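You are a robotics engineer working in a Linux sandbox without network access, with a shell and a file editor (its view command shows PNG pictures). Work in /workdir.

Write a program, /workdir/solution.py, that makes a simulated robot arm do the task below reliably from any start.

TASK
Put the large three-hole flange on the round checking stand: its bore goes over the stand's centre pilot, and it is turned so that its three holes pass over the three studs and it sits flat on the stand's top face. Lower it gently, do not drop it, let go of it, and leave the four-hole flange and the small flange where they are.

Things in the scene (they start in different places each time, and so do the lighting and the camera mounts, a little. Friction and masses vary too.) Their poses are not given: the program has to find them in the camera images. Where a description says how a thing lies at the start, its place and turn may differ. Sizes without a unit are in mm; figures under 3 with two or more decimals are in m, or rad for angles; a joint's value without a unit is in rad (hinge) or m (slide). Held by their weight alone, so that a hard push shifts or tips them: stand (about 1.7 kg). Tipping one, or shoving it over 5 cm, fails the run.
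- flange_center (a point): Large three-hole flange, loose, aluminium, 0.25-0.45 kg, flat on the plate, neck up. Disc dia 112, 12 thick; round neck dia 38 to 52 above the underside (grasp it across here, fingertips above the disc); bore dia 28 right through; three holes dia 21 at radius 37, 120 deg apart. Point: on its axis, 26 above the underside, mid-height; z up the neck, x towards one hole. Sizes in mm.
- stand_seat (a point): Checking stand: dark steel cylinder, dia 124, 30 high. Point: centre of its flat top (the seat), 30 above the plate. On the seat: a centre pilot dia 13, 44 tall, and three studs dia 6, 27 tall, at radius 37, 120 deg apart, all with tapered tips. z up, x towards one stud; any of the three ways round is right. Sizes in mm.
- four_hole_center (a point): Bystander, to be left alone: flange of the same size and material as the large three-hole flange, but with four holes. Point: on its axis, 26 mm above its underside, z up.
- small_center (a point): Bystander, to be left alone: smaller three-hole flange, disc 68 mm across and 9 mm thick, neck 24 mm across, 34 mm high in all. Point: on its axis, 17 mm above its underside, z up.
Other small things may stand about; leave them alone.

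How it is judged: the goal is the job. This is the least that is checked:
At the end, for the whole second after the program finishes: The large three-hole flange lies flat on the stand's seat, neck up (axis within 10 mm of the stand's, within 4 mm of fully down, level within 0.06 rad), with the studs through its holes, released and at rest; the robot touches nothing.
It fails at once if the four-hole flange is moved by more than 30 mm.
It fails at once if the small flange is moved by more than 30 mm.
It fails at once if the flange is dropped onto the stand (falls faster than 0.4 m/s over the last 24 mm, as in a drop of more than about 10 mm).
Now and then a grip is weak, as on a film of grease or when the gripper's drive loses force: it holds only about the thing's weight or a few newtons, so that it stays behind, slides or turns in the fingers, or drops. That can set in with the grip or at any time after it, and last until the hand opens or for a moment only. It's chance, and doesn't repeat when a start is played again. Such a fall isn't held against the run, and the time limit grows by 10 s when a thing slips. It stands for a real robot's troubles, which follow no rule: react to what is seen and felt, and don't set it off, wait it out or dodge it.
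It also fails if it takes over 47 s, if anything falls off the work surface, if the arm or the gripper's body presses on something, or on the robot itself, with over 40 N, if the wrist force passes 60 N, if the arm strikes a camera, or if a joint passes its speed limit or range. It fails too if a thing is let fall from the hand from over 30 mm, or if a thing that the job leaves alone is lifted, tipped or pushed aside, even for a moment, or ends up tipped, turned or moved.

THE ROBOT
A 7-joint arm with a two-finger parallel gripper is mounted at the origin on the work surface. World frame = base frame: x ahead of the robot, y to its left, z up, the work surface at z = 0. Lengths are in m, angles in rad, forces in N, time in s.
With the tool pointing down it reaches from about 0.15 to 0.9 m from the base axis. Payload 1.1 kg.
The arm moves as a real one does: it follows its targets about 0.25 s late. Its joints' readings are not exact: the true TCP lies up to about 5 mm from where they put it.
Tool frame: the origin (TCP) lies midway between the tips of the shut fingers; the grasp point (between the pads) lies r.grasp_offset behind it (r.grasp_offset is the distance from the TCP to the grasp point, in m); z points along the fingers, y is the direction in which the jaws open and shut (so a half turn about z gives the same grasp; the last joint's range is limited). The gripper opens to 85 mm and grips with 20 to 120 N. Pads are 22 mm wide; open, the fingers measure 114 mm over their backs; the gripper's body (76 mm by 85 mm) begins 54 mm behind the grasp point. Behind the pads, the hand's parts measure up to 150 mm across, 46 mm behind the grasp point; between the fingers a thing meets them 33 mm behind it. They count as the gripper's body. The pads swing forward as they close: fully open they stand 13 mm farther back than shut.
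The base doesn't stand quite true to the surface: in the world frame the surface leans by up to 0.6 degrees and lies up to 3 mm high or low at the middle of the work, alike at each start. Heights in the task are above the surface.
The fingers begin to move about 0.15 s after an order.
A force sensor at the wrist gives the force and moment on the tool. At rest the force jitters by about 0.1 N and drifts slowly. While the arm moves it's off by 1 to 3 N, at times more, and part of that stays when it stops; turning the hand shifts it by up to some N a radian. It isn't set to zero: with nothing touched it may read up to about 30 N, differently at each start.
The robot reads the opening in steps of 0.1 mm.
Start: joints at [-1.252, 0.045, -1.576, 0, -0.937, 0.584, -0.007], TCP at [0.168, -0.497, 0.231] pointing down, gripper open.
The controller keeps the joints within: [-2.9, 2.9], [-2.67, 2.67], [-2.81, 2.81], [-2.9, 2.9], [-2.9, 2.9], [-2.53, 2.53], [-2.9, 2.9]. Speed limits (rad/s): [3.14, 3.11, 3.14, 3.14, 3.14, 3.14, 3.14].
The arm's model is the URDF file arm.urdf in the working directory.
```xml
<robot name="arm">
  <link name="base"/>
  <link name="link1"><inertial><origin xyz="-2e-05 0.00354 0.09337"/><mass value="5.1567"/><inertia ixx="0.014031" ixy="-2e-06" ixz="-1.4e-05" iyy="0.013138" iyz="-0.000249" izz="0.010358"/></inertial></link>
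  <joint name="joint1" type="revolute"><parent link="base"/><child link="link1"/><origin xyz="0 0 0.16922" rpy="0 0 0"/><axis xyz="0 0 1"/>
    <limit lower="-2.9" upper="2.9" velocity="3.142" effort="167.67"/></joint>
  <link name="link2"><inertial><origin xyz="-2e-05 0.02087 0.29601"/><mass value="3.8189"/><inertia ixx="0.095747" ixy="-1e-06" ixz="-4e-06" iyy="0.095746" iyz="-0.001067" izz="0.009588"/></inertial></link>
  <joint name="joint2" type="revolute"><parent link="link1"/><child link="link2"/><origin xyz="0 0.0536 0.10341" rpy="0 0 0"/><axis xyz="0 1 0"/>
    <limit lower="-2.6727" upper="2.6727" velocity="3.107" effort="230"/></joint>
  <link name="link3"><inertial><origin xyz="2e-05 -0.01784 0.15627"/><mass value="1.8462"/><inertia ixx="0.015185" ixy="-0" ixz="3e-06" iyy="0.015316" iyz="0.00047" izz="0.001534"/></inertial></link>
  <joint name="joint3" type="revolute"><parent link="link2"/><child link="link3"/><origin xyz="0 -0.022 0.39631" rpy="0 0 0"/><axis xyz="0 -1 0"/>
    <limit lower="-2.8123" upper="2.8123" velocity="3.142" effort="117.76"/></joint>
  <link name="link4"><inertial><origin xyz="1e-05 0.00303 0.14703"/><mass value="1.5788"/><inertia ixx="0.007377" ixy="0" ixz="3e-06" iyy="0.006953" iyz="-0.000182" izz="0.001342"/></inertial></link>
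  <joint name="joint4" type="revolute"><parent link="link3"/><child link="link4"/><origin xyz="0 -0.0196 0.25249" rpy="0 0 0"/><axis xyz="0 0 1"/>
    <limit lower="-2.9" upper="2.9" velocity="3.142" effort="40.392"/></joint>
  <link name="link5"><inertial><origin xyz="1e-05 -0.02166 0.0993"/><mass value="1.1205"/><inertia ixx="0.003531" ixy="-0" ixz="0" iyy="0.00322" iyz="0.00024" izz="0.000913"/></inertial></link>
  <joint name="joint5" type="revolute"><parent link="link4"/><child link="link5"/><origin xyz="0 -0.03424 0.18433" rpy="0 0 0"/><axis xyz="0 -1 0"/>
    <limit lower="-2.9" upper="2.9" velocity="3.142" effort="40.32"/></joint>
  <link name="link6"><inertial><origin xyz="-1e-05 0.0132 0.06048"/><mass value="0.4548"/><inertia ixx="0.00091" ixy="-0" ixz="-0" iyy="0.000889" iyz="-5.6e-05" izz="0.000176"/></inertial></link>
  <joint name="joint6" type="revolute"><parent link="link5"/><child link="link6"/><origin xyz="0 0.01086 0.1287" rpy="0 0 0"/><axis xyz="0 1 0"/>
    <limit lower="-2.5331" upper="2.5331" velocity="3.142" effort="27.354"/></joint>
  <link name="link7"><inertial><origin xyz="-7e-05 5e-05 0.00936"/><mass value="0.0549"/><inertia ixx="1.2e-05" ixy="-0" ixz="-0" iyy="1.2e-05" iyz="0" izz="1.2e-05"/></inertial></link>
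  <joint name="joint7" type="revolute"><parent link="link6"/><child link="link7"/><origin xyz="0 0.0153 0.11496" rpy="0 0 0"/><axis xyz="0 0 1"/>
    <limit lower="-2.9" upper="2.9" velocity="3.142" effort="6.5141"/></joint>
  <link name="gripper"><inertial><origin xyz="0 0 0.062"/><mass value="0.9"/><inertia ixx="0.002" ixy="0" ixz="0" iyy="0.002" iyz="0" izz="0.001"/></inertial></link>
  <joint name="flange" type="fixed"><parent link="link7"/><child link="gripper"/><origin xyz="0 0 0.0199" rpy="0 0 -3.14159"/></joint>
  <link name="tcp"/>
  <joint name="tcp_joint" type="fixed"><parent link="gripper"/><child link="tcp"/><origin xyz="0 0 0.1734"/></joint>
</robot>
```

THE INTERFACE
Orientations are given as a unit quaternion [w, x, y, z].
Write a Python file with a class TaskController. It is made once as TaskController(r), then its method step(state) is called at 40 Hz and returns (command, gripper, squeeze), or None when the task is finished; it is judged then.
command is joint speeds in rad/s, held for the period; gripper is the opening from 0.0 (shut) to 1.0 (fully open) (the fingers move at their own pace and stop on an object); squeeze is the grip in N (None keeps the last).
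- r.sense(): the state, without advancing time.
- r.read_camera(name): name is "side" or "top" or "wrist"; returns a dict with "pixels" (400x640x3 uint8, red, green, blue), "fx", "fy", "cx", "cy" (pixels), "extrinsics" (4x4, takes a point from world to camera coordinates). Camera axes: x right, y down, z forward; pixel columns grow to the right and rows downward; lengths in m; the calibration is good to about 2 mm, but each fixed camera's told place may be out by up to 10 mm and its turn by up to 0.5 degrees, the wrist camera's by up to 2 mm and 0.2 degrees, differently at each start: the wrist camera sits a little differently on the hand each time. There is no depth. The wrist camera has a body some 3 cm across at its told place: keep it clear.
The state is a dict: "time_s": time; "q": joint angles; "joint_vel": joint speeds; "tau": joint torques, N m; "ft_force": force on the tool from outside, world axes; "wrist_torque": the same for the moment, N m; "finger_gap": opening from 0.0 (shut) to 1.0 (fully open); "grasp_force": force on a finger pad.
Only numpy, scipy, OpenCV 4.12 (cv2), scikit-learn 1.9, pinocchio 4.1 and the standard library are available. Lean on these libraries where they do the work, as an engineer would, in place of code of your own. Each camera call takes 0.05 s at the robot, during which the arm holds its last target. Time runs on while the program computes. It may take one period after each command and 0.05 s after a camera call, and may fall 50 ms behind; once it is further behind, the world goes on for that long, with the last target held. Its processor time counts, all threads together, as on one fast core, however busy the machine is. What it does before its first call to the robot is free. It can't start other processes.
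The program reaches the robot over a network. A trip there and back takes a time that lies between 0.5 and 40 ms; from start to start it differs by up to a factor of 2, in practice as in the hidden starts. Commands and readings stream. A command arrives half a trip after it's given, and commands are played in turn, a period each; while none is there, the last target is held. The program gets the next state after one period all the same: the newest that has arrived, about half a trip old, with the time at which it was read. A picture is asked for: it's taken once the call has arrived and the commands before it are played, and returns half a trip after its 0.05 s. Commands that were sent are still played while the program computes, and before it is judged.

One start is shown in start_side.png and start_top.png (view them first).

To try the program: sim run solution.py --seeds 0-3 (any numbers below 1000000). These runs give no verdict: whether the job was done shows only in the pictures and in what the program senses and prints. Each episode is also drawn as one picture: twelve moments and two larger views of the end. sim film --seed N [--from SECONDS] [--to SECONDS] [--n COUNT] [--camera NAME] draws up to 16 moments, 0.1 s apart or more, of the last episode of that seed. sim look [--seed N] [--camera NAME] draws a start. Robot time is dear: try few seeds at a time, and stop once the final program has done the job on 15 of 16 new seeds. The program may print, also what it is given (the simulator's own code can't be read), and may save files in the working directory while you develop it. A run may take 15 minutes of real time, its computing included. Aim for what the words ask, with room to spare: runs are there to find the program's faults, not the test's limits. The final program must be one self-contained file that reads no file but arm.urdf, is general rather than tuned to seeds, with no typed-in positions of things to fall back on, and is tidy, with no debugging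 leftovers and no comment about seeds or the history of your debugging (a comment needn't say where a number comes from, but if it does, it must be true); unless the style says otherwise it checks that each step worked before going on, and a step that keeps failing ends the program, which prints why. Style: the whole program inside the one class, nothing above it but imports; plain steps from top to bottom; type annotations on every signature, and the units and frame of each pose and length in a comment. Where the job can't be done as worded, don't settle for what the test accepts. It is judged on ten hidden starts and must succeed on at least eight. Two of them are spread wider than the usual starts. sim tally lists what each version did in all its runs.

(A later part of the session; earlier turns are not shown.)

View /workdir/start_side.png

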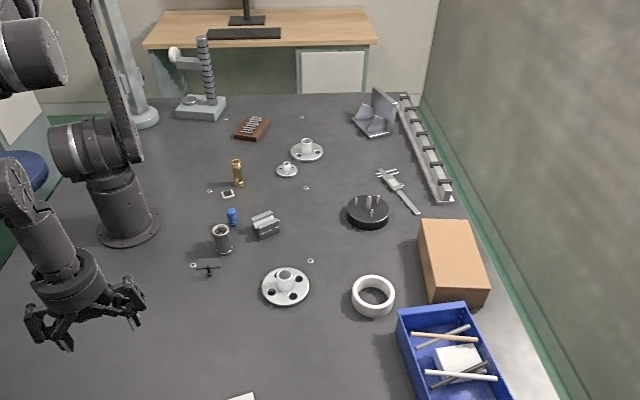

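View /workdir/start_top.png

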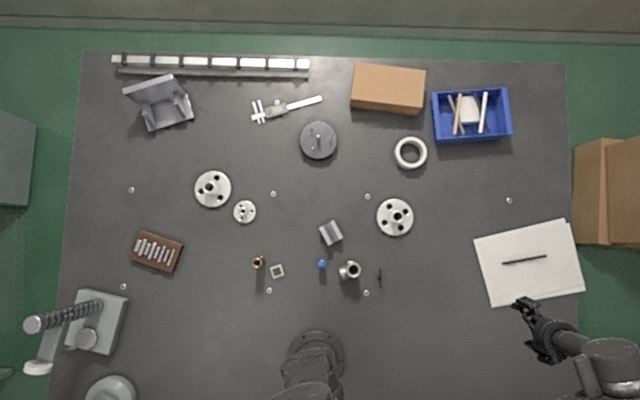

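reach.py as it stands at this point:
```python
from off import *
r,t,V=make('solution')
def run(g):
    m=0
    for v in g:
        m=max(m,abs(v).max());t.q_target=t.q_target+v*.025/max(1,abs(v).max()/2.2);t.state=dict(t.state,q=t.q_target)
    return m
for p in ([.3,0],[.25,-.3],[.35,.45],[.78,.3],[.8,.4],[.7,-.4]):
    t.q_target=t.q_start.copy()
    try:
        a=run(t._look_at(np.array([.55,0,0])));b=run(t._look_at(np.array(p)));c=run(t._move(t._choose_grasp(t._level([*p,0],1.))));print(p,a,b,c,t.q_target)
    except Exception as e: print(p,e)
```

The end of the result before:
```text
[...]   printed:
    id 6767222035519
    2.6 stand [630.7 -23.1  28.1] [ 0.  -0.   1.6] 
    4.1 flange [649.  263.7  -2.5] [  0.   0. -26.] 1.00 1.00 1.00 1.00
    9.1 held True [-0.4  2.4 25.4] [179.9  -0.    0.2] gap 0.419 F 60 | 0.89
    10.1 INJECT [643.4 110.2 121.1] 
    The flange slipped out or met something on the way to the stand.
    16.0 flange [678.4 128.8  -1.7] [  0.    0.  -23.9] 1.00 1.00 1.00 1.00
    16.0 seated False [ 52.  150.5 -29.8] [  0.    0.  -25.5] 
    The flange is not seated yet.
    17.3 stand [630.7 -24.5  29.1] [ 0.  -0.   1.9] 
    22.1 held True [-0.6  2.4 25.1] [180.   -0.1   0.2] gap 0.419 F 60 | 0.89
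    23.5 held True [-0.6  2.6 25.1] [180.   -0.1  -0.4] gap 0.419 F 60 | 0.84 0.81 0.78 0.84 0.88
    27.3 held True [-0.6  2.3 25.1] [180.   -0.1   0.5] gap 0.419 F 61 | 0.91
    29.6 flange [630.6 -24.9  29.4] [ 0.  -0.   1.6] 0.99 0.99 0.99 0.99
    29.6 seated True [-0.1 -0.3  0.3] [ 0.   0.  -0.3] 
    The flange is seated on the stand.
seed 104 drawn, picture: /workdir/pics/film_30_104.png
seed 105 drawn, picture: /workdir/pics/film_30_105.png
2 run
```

```bash
cd /workdir; sed -n 1,330p solution.py; python - <<'E'
import ast,re
s=open('solution.py').read();T=ast.parse(s)
print([f.name for f in ast.walk(T) if isinstance(f,ast.FunctionDef) and (f.returns is None or any(a.annotation is None and a.arg!='self' for a in f.args.args))])
print([n for n in re.findall(r'^    (?:def )?([A-Z_]\w+)(?: =|\()',s,re.M) if len(re.findall(r'\b'+n+r'\b',s))<2], max(map(len,s.split('\n'))), s.count('\n'))
E
```

```text
from collections.abc import Generator
from itertools import product

import cv2
import numpy as np
import pinocchio as pin
from scipy import ndimage, optimize


class TaskController:
    """Seats the large three-hole flange on the checking stand; _job lists the steps.

    Units are m, rad, N and s. Poses (pin.SE3) and points are in the world frame unless
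    a comment names another. Flange frame: origin at the centre of the underside, z up the
    neck, x towards a hole. Stand frame: origin at the centre of the seat, z up, x towards
    a stud. Tool frame: origin at the TCP, z along the fingers, y along the jaws' travel.
    Steps that take time are generators that yield joint speeds (rad/s), one per period.
    """

    # Flange sizes: m, flange frame.
    DISC_RADIUS = 0.0553  # where the chamfered rim shows
    DISC_TOP = 0.012
    NECK_RADIUS = 0.019
    NECK_TOP = 0.052
    BORE_RADIUS = 0.0142  # where the chamfered edge shows
    HOLE_RADIUS = 0.0105
    # Stand sizes: m, stand frame.
    SEAT_RADIUS = 0.060  # where the chamfered rim shows
    STAND_HEIGHT = 0.030
    PILOT_TOP = 0.044
    STUD_TOP = 0.027
    # The pattern of holes and studs, in either part's frame.
    PATTERN_RADIUS = 0.037  # m
    PATTERN_ANGLES = np.arange(3) * 2 * np.pi / 3  # rad

    UP = np.array([0.0, 0.0, 1.0])
    PERIOD = 0.025  # s
    JOINT_SPEED = 2.2  # rad/s, the most that is ever ordered
    TRAVEL_HEIGHT = 0.14  # m, world z of the empty hand's TCP
    GRASP_HEIGHT = 0.023  # m, z of the TCP in the flange frame
    CARRY_HEIGHT = PILOT_TOP + 0.02  # m, z of the carried flange in the stand frame
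    HEIGHT_TOLERANCE = 0.008  # m, world z, allowed between a seen and a felt height
    LEVEL = 0.06  # rad, the most tilt that counts as flat
    APPROACH_OPENING = 0.8  # share of the full opening
    RELEASE_OPENING = 0.65
    NECK_OPENINGS = (0.36, 0.50)
    CLOSING_SQUEEZE = 25.0  # N, light, since closing pads push the flange down
    CARRYING_SQUEEZE = 60.0  # N
    FELT_WEIGHT = 1.5  # N, less than the flange weighs
    CONTACT_FORCE = 6.0  # N, more than the flange weighs
    BUMP_FORCE = 12.0  # N, stops a faster move
    MIN_MATCH = 0.7  # share of a model's edge points that must be found in a picture
    TRIES = 4

    class StepFailed(Exception):
        """A step kept failing; the message says why."""

    def __init__(self, r: object) -> None:
        cv2.setNumThreads(1)
        self.robot = r
        self.model = pin.buildModelFromUrdf("arm.urdf")
        self.data = self.model.createData()
        self.tcp = self.model.getFrameId("tcp")
        self.state = r.sense()
        self.q_start = np.array(self.state["q"])  # rad
        self.q_target = self.q_start.copy()  # rad, where the commands so far lead
        self.opening = 1.0
        self.squeeze = self.CLOSING_SQUEEZE
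        self.held = pin.SE3.Identity()  # m, the gripped flange's pose in the tool frame
        # Takes a point (m) from the tool frame to the wrist camera's frame.
        self.camera_from_tool = self._view("wrist")["extrinsics"] * self._tool(self.q_start)
        self.steps = self._job()

    def step(self, state: dict) -> tuple[np.ndarray, float, float] | None:
        self.state = state
        try:
            speeds = next(self.steps)
        except StopIteration:
            return None
        except self.StepFailed as failure:
            print(f"Stopped: {failure}.")
            return None
        speeds = speeds / max(1.0, np.abs(speeds).max() / self.JOINT_SPEED)
        self.q_target = self.q_target + speeds * self.PERIOD
        return speeds, self.opening, self.squeeze

    # ---------------------------------------------------------------- The job

    def _job(self) -> Generator:
        overview = self._view("top")
        stand = yield from self._find_stand(overview)
        flange = yield from self._find_flange(self._flange_candidates(overview)[:self.TRIES])
        free_place = flange  # m, world: where the flange last lay flat on the table
        for _ in range(self.TRIES):
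            if flange.translation[2] < 0.008 and self._tilt(flange) < self.LEVEL:
                free_place = flange
            picked = yield from self._pick_up(flange, stand)
            seated = picked and (yield from self._seat(stand))
            if not seated and self._holding():
                yield from self._put_back(free_place, stand)
            last_held_at = self._tool(self.state["q"]).translation  # m, world
            yield from self._let_go()
            flange = yield from self._find_flange_again(last_held_at)
            if self._is_seated(flange, stand):
                print("The flange is seated on the stand.")
                return
            print("The flange is not seated yet.")
            view = yield from self._look_at(stand.translation)
            stand = self._measure_stand(view, stand.translation) or stand
        raise self.StepFailed(f"the flange was not seated in {self.TRIES} tries")

    def _find_stand(self, overview: dict) -> Generator:
        """Looks closely at the likeliest places; returns the stand's pose (m, world)."""
        for place in self._stand_candidates(overview)[:3]:
            for turn, height in ((0.0, self.TRAVEL_HEIGHT), (0.8, 0.11)):  # rad; m, world z
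                view = yield from self._look_at(place, turn, height)
                stand = self._measure_stand(view, place)
                if stand is not None:
                    return stand
        raise self.StepFailed("the stand with its pilot and three studs was not found")

    def _find_flange(self, places: list[np.ndarray]) -> Generator:
        """Looks closely at `places` (m, world); returns the flange's pose (m, world)."""
        for place in places:
            view = yield from self._look_at(place)
            flange = self._measure_flange(view, place)
            if flange is not None:
                return flange
        raise self.StepFailed("the large three-hole flange was not found lying neck up")

    def _find_flange_again(self, place: np.ndarray) -> Generator:
        """Looks at `place` (m, world), then farther round; returns the flange's pose (m, world)."""
        view = yield from self._look_at(place)
        flange = self._measure_flange(view, place)
        if flange is None:
            view = yield from self._look_at(place, height=0.32)
            places = self._flange_candidates(view)[:2] + self._flange_candidates(self._view("top"))[:2]
            flange = yield from self._find_flange(places)
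        elif np.hypot(*(flange.translation - place)[:2]) > 0.04:
            flange = yield from self._find_flange([flange.translation, place])
        return flange

    def _pick_up(self, flange: pin.SE3, stand: pin.SE3) -> Generator:
        """Grips the neck and lifts; returns whether the flange hangs firmly in the hand."""
        grasp = self._choose_grasp(flange)
        above = grasp * self._level([0, 0, -0.06])  # m, back along tool z
        self.opening = self.APPROACH_OPENING
        yield from self._move(self._at_height(above, self.TRAVEL_HEIGHT))
        yield from self._move(above)
        empty = yield from self._steady_force()
        if not (yield from self._move(grasp, speed=0.06, free_force=empty)):
            print("The fingers met something on the way to the neck.")
            return False
        yield from self._settle()
        self.held = self._tool(self.state["q"]).inverse() * flange
        self.opening, self.squeeze = 0.0, self.CLOSING_SQUEEZE
        yield from self._wait(0.6)
        if not self._holding():
            print("The fingers did not close on the neck.")
            return False
        self.squeeze = self.CARRYING_SQUEEZE
        gripped = self.held  # m, tool frame
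        if not (yield from self._lift(stand)):
            print("The flange slipped out during the lift.")
            return False
        weight = (empty - (yield from self._steady_force()))[2]  # N
        seen = self._measure_held()
        slip = gripped.inverse() * self.held  # m, flange frame
        if not (seen or weight > self.FELT_WEIGHT) or slip.translation[2] < -0.006 or self._tilt(slip) > 0.15:
            print("The flange is not held firmly.")
            return False
        return self._holding()

    def _seat(self, stand: pin.SE3) -> Generator:
        """Carries the flange over the studs and lowers it; returns whether it got down."""
        seat = self._choose_way_round(stand)
        if not (yield from self._carry(seat, stand)):
            print("The flange slipped out or met something on the way to the stand.")
            return False
        self._measure_held()
        borne = yield from self._lower(seat, self.PILOT_TOP + 0.006)
        self._measure_held()
        offset = seat.inverse() * self._tool(self.state["q"]) * self.held  # m, stand frame
        if not (borne and self._holding() and offset.translation[2] < self.HEIGHT_TOLERANCE):
            print("The flange slipped out or stuck on its way down to the seat.")
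            return False
        return True

    def _put_back(self, place: pin.SE3, stand: pin.SE3) -> Generator:
        """Sets the flange down at `place` (m, world) so that it can be gripped afresh."""
        place = self._choose_way_round(place)
        way = (self._tool(self.q_target) * self.held).translation - place.translation  # m, world
        if np.hypot(*way[:2]) > 0.02:
            arrived = (yield from self._lift(stand)) and (yield from self._carry(place, stand))
            if self._holding() and not arrived:
                raise self.StepFailed("the way back to the flange's place is blocked")
        yield from self._lower(place, 0.025)

    def _let_go(self) -> Generator:
        """Opens the fingers and draws them back off the neck."""
        self.opening = max(self.opening, self.RELEASE_OPENING)
        for _ in range(self.TRIES):
            yield from self._wait(0.45)
            if self.state["finger_gap"] > self.RELEASE_OPENING - 0.05:
                back = self._level([0, 0, -0.045])  # m, tool frame
                yield from self._move(self._tool(self.q_target) * back, speed=0.07)
                return
        raise self.StepFailed("the fingers did not open")

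    # ---------------------------------------------------------------- Choices and checks

    def _choose_grasp(self, flange: pin.SE3) -> pin.SE3:
        """A tool pose (m, world) that keeps the fingers between the holes, clear of the studs.

        Level jaws, little wrist twist and a hole facing the wrist camera are preferred.
        """
        grasps = [flange * self._pointing_down([0, 0, self.GRASP_HEIGHT], k * np.pi / 3)
                  for k in range(6)]
        costs = [8 * abs(grasp.rotation[2, 1]) + self._twist(grasp)**2 + 1.1 * (k % 2)
                 for k, grasp in enumerate(grasps)]
        return grasps[np.argmin(costs)]

    def _choose_way_round(self, place: pin.SE3) -> pin.SE3:
        """Of the three like flange poses at `place` (m, world), the one easiest on the wrist."""
        ways = [place * self._level([0, 0, 0], turn) for turn in self.PATTERN_ANGLES]
        return ways[np.argmin([self._twist(way * self.held.inverse()) for way in ways])]

    def _holding(self) -> bool:
        """Whether the closing fingers are kept apart by something as wide as the neck."""
        narrowest, widest = self.NECK_OPENINGS
        return self.opening == 0 and narrowest < self.state["finger_gap"] < widest

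    def _is_seated(self, flange: pin.SE3, stand: pin.SE3) -> bool:
        """Whether the flange is down on the seat with the pilot and the studs through it."""
        offset = stand.inverse() * flange  # m, stand frame
        turn = np.angle(np.exp(3j * self._heading(offset))) / 3  # rad, hole to nearest stud
        return bool(np.hypot(*offset.translation[:2]) < 0.009 and abs(turn) < 0.24
                    and abs(offset.translation[2]) < self.HEIGHT_TOLERANCE + 0.001
                    and self._tilt(offset) < self.LEVEL)

    # ---------------------------------------------------------------- Motion

    def _look_at(self, place: np.ndarray, turn: float = 0.0,
                 height: float = TRAVEL_HEIGHT) -> Generator:
        """Returns a wrist view of `place` (m, world), with the TCP at `height` (m, world z).

        The camera is on the side away from the base, turned from there by `turn` (rad).
        """
        tool = self._tool(self.q_target)
        if tool.translation[2] < self.TRAVEL_HEIGHT - 0.01:
            yield from self._move(self._at_height(tool, self.TRAVEL_HEIGHT))
        self.opening = 1.0
        over = self._pointing_down([place[0], place[1], height], np.arctan2(place[1], place[0]) + turn)
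        # Standing back (m, tool frame) puts the place ahead of the fingers in the picture.
        yield from self._move(over * self._level([-0.025, 0, 0]))
        yield from self._settle()
        return self._view("wrist")

    def _lift(self, stand: pin.SE3) -> Generator:
        """Raises the flange straight up to carrying height; returns whether it is still held."""
        tool = self._tool(self.q_target)
        flange = tool * self.held
        lowest = flange.translation[2] - self.DISC_RADIUS * np.sin(self._tilt(flange))  # m, world z
        rise = max(stand.translation[2] + self.CARRY_HEIGHT - lowest, 0.0)  # m
        return (yield from self._move(self._level([0, 0, rise]) * tool, speed=0.1))

    def _carry(self, place: pin.SE3, stand: pin.SE3) -> Generator:
        """Brings the flange above its pose `place` (m, world); returns whether it arrived."""
        free_force = yield from self._steady_force()
        above = self._at_height(place, stand.translation[2] + self.CARRY_HEIGHT)
        arrived = yield from self._move(above * self.held.inverse(), 0.22, free_force)
        yield from self._settle()
        return arrived and self._holding()

    def _lower(self, place: pin.SE3, feel_from: float) -> Generator:
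        """Lowers the flange towards its pose `place` (m, world); returns whether it is borne.

        From `feel_from` (m above `place`) it moves slowly, and the last part slower still.
        """
        goal = place * self.held.inverse()
        free_force = yield from self._steady_force()
        height = feel_from  # m, world z above the goal
        touched = not (yield from self._move(self._level([0, 0, height]) * goal, 0.05, free_force))
        while not touched and self._holding() and height > -1.5 * self.HEIGHT_TOLERANCE:
            speed = 0.025 if height > self.HEIGHT_TOLERANCE else 0.008  # m/s
            height -= speed * self.PERIOD
            yield self._speeds_to(self._level([0, 0, height]) * goal)
            touched = np.linalg.norm(self.state["ft_force"] - free_force) > self.CONTACT_FORCE
        yield from self._halt()
        yield from self._wait(0.15)
        return touched or (self.state["ft_force"] - free_force)[2] > self.FELT_WEIGHT

    def _move(self, goal: pin.SE3, speed: float = 0.32,
              free_force: np.ndarray | None = None) -> Generator:
        """Moves the tool in a line to `goal` (m, world) at a mean `speed` (m/s).

        Returns False early if a held flange is lost, or if the wrist force strays
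        from `free_force` (N, world).
        """
        start = self._tool(self.q_target)
        shift = goal.translation - start.translation  # m, world
        turn = pin.log3(goal.rotation @ start.rotation.T)  # rad, world
        length = np.linalg.norm(shift)  # m
        duration = max(length / speed, 2 * np.sqrt(length), np.linalg.norm(turn) / 0.9, 0.3)  # s
        for share in np.linspace(0, 1, int(duration / self.PERIOD) + 1)[1:]:
            if self.opening == 0 and not self._holding():
                return False
            if (free_force is not None
                    and np.linalg.norm(self.state["ft_force"] - free_force) > self.BUMP_FORCE):
                yield from self._halt()
                return False
            eased = share**3 * (10 - 15 * share + 6 * share**2)
            yield self._speeds_to(pin.SE3(pin.exp3(eased * turn) @ start.rotation,
                                          start.translation + eased * shift))
        if np.linalg.norm(pin.log6(goal.inverse() * self._tool(self.q_target)).vector) > 0.005:
            raise self.StepFailed("the arm cannot reach the pose it needs")
        return True

    def _speeds_to(self, goal: pin.SE3) -> np.ndarray:
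        """Joint speeds (rad/s) that take the target to the near tool pose `goal` (m, world)."""
        q = self.q_target.copy()
        # The spare freedom keeps the forearm's roll and the wrist's bend as at the start.
        q[[3, 5]] += 0.02 * (self.q_start - q)[[3, 5]]
        for _ in range(3):
            error = pin.log6(self._tool(q).inverse() * goal).vector
            jacobian = pin.computeFrameJacobian(self.model, self.data, q, self.tcp, pin.LOCAL)
            q += jacobian.T @ np.linalg.solve(jacobian @ jacobian.T + 1e-4 * np.eye(6), error)
            q = np.clip(q, self.model.lowerPositionLimit + 0.1, self.model.upperPositionLimit - 0.1)
        return (q - self.q_target) / self.PERIOD

[]
['__init__'] 110 631
```

```bash
cd /workdir; python - <<'E'
s=open('solution.py').read()
def rep(a,b):
    global s
    assert s.count(a)==1,a
    s=s.replace(a,b)
rep("        seen = self._measure_held()\n","        in_hand = self._measure_held() or weight > self.FELT_WEIGHT\n")
rep("not (seen or weight > self.FELT_WEIGHT)","not in_hand")
rep('''        if not (yield from self._carry(seat, stand)):
            print("The flange slipped out or met something on the way to the stand.")
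            return False
        self._measure_held()
''','''        arrived = yield from self._carry(seat, stand)
        self._measure_held()
        if not arrived:
            print("The flange slipped out or met something on the way to the stand.")
            return False
''')
rep('''    def _job(self) -> Generator:
''','''    def _job(self) -> Generator:
        """Find both parts (poses in m, world), pick, seat, let go, check; again if need be."""
''')
rep("empty = yield from self._steady_force()\n","empty = yield from self._steady_force()  # N, world\n")
rep("grasp = self._choose_grasp(flange)\n","grasp = self._choose_grasp(flange)  # m, world\n")
rep("seat = self._choose_way_round(stand)\n","seat = self._choose_way_round(stand)  # m, world\n")
rep("goal = place * self.held.inverse()\n","goal = place * self.held.inverse()  # m, the tool's pose in the world\n")
open('solution.py','w').write(s)
E
python reach.py >/dev/null && sim run solution.py --seeds 2000-2015; sim tally
```

```text
seed 2000: ran (20.13 s)
  peaks (forces smoothed over 0.04 s; joint_speed as a share of its limit): {'wrist_N': 20.86, 'joint_speed': 0.41}
  printed:
    The flange is seated on the stand.
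seed 2001: ran (17.81 s)
  peaks (forces smoothed over 0.04 s; joint_speed as a share of its limit): {'wrist_N': 18.43, 'joint_speed': 0.46}
  printed:
    The flange is seated on the stand.
seed 2002: ran (17.36 s)
  peaks (forces smoothed over 0.04 s; joint_speed as a share of its limit): {'wrist_N': 19.82, 'joint_speed': 0.4}
  printed:
    The flange is seated on the stand.
seed 2003: ran (19.76 s)
  peaks (forces smoothed over 0.04 s; joint_speed as a share of its limit): {'wrist_N': 15.87, 'joint_speed': 0.47}
  printed:
    The flange is seated on the stand.
seed 2004: ran (18.58 s)
  peaks (forces smoothed over 0.04 s; joint_speed as a share of its limit): {'wrist_N': 19.99, 'joint_speed': 0.46}
  printed:
    The flange is seated on the stand.
seed 2005: ran (17.31 s)
  peaks (forces smoothed over 0.04 s; joint_speed as a share of its limit): {'wrist_N': 24.27, 'joint_speed': 0.39}
  printed:
    The flange is seated on the stand.
seed 2006: ran (18.73 s)
  peaks (forces smoothed over 0.04 s; joint_speed as a share of its limit): {'wrist_N': 20.32, 'joint_speed': 0.46}
  printed:
    The flange is seated on the stand.
seed 2007: ran (18.36 s)
  peaks (forces smoothed over 0.04 s; joint_speed as a share of its limit): {'wrist_N': 22.3, 'joint_speed': 0.47}
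  printed:
    The flange is seated on the stand.
seed 2008: ran (19.92 s)
  peaks (forces smoothed over 0.04 s; joint_speed as a share of its limit): {'wrist_N': 21.76, 'joint_speed': 0.46}
  printed:
    The flange is seated on the stand.
seed 2009: ran (17.89 s)
  peaks (forces smoothed over 0.04 s; joint_speed as a share of its limit): {'wrist_N': 17.35, 'joint_speed': 0.41}
  printed:
    The flange is seated on the stand.
seed 2010: ran (18.51 s)
  peaks (forces smoothed over 0.04 s; joint_speed as a share of its limit): {'wrist_N': 17.16, 'joint_speed': 0.42}
  printed:
    The flange is seated on the stand.
seed 2011: ran (17.28 s)
  peaks (forces smoothed over 0.04 s; joint_speed as a share of its limit): {'wrist_N': 20.11, 'joint_speed': 0.44}
  printed:
    The flange is seated on the stand.
seed 2012: ran (18.53 s)
  peaks (forces smoothed over 0.04 s; joint_speed as a share of its limit): {'wrist_N': 19.04, 'joint_speed': 0.46}
  printed:
    The flange is seated on the stand.
seed 2013: ran (17.76 s)
  peaks (forces smoothed over 0.04 s; joint_speed as a share of its limit): {'wrist_N': 16.22, 'joint_speed': 0.46}
  printed:
    The flange is seated on the stand.
seed 2014: ran (17.53 s)
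  peaks (forces smoothed over 0.04 s; joint_speed as a share of its limit): {'wrist_N': 15.78, 'joint_speed': 0.43}
  printed:
    The flange is seated on the stand.
seed 2015: ran (17.76 s)
  peaks (forces smoothed over 0.04 s; joint_speed as a share of its limit): {'wrist_N': 19.81, 'joint_speed': 0.46}
  printed:
    The flange is seated on the stand.
seed 2000 drawn, picture: /workdir/pics/film_46_2000.png
seed 2001 drawn, picture: /workdir/pics/film_46_2001.png
seed 2002 drawn, picture: /workdir/pics/film_46_2002.png
seed 2003 drawn, picture: /workdir/pics/film_46_2003.png
seed 2004 drawn, picture: /workdir/pics/film_46_2004.png
seed 2005 drawn, picture: /workdir/pics/film_46_2005.png
seed 2006 drawn, picture: /workdir/pics/film_46_2006.png
seed 2007 drawn, picture: /workdir/pics/film_46_2007.png
seed 2008 drawn, picture: /workdir/pics/film_46_2008.png
seed 2009 drawn, picture: /workdir/pics/film_46_2009.png
seed 2010 drawn, picture: /workdir/pics/film_46_2010.png
seed 2011 drawn, picture: /workdir/pics/film_46_2011.png
seed 2012 drawn, picture: /workdir/pics/film_46_2012.png
seed 2013 drawn, picture: /workdir/pics/film_46_2013.png
seed 2014 drawn, picture: /workdir/pics/film_46_2014.png
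seed 2015 drawn, picture: /workdir/pics/film_46_2015.png
16 run
versions 1-2: 7 runs
version 3, dev.py: 4 runs, on seeds 0-3; peak wrist force 0 N, highest fall 0 mm, largest shift of a thing to be left alone 0 mm
version 4, dev.py: 4 runs, on seeds 0-3; peak wrist force 22 N, highest fall 0 mm, largest shift of a thing to be left alone 0 mm
version 5, dev.py: 6 runs, on seeds 12,20,25,32,44,47; peak wrist force 22 N, highest fall 0 mm, largest shift of a thing to be left alone 0 mm
version 6, inj.py: 1 runs, on seeds 100; peak wrist force 18 N, highest fall 18 mm, largest shift of a thing to be left alone 0 mm
version 7, inj.py: 1 runs, on seeds 101; peak wrist force 19 N, highest fall 15 mm, largest shift of a thing to be left alone 0 mm
version 8, inj.py: 1 runs, on seeds 102; peak wrist force 19 N, highest fall 44 mm, largest shift of a thing to be left alone 0 mm
version 9, inj.py: 1 runs, on seeds 103; peak wrist force 20 N, highest fall 0 mm, largest shift of a thing to be left alone 0 mm
version 10, inj.py: 1 runs, on seeds 101; peak wrist force 19 N, highest fall 16 mm, largest shift of a thing to be left alone 0 mm
version 11, inj.py: 1 runs, on seeds 101; peak wrist force 19 N, highest fall 32 mm, largest shift of a thing to be left alone 0 mm
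version 12, inj.py: 1 runs, on seeds 101; peak wrist force 19 N, highest fall 55 mm, largest shift of a thing to be left alone 0 mm
version 13, inj.py: 2 runs, on seeds 104-105; peak wrist force 22 N, highest fall 15 mm, largest shift of a thing to be left alone 0 mm
version 14, solution.py as it stands: 16 runs, on seeds 2000-2015; peak wrist force 24 N, highest fall 0 mm, largest shift of a thing to be left alone 0 mm
```

```bash
cd /workdir; python -c "
import cv2,numpy as np
I=[]
for s in range(2000,2016):
    f=cv2.imread(f'pics/film_46_{s}.png');I.append(np.hstack([f[745:975,160:380],cv2.resize(f[510:625,1010:1120],None,fx=2,fy=2,interpolation=cv2.INTER_CUBIC)]))
cv2.imwrite('m.png',np.vstack([np.hstack(I[i:i+4]) for i in range(0,16,4)]))"
```

View /workdir/m.png

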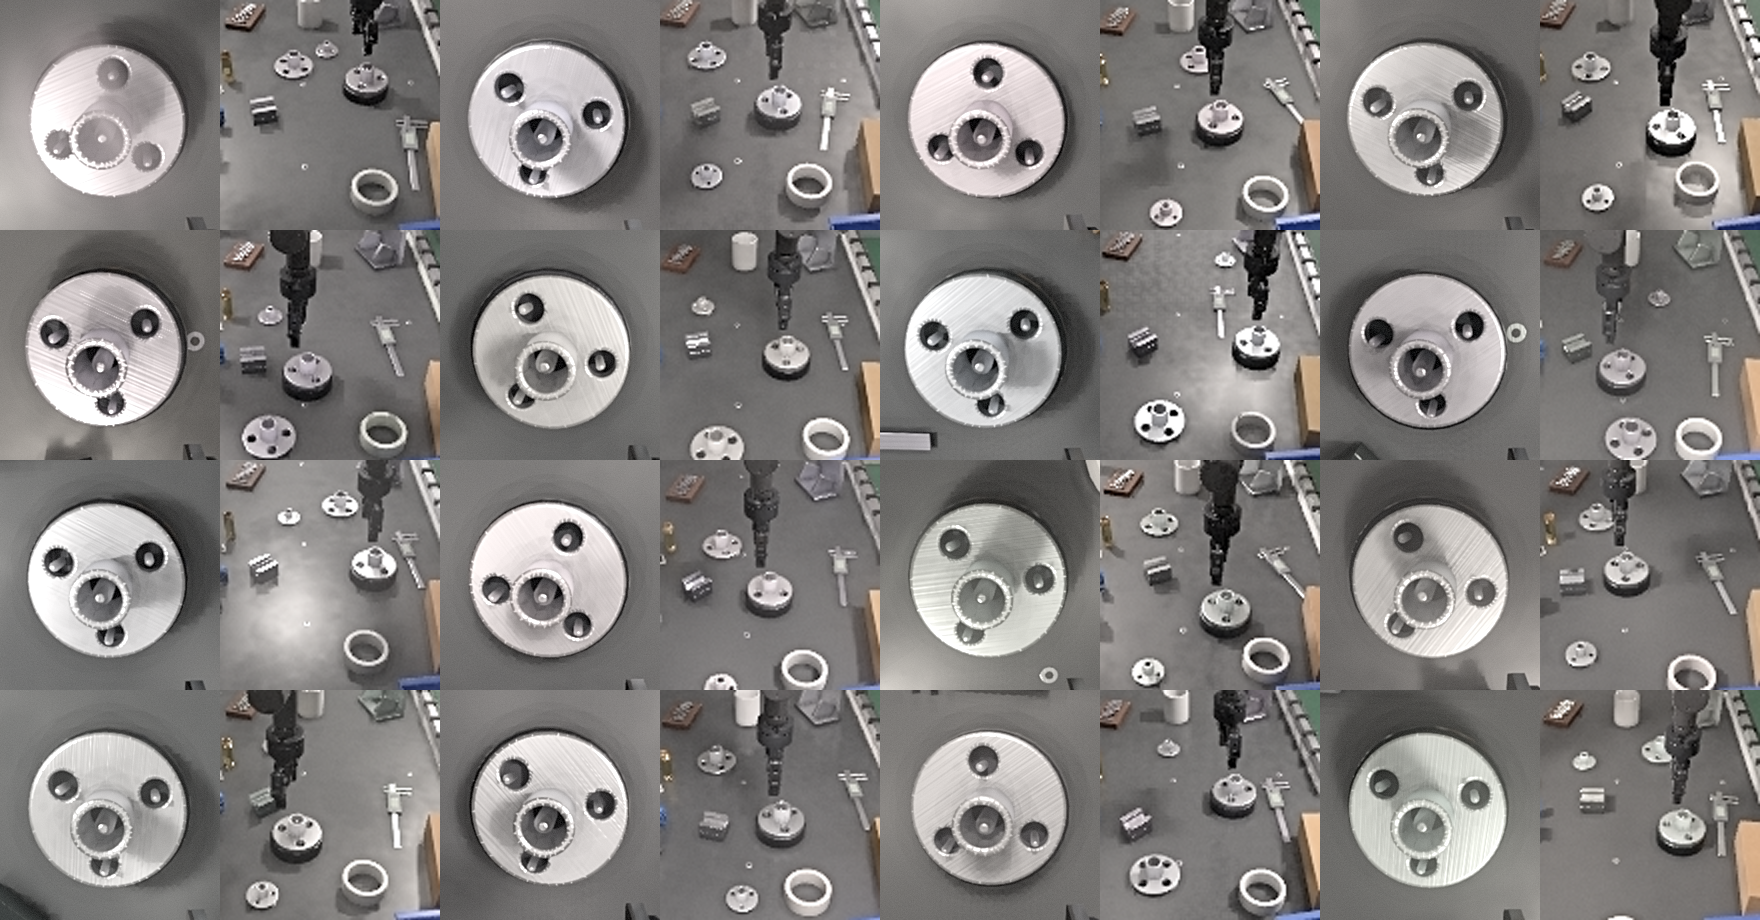

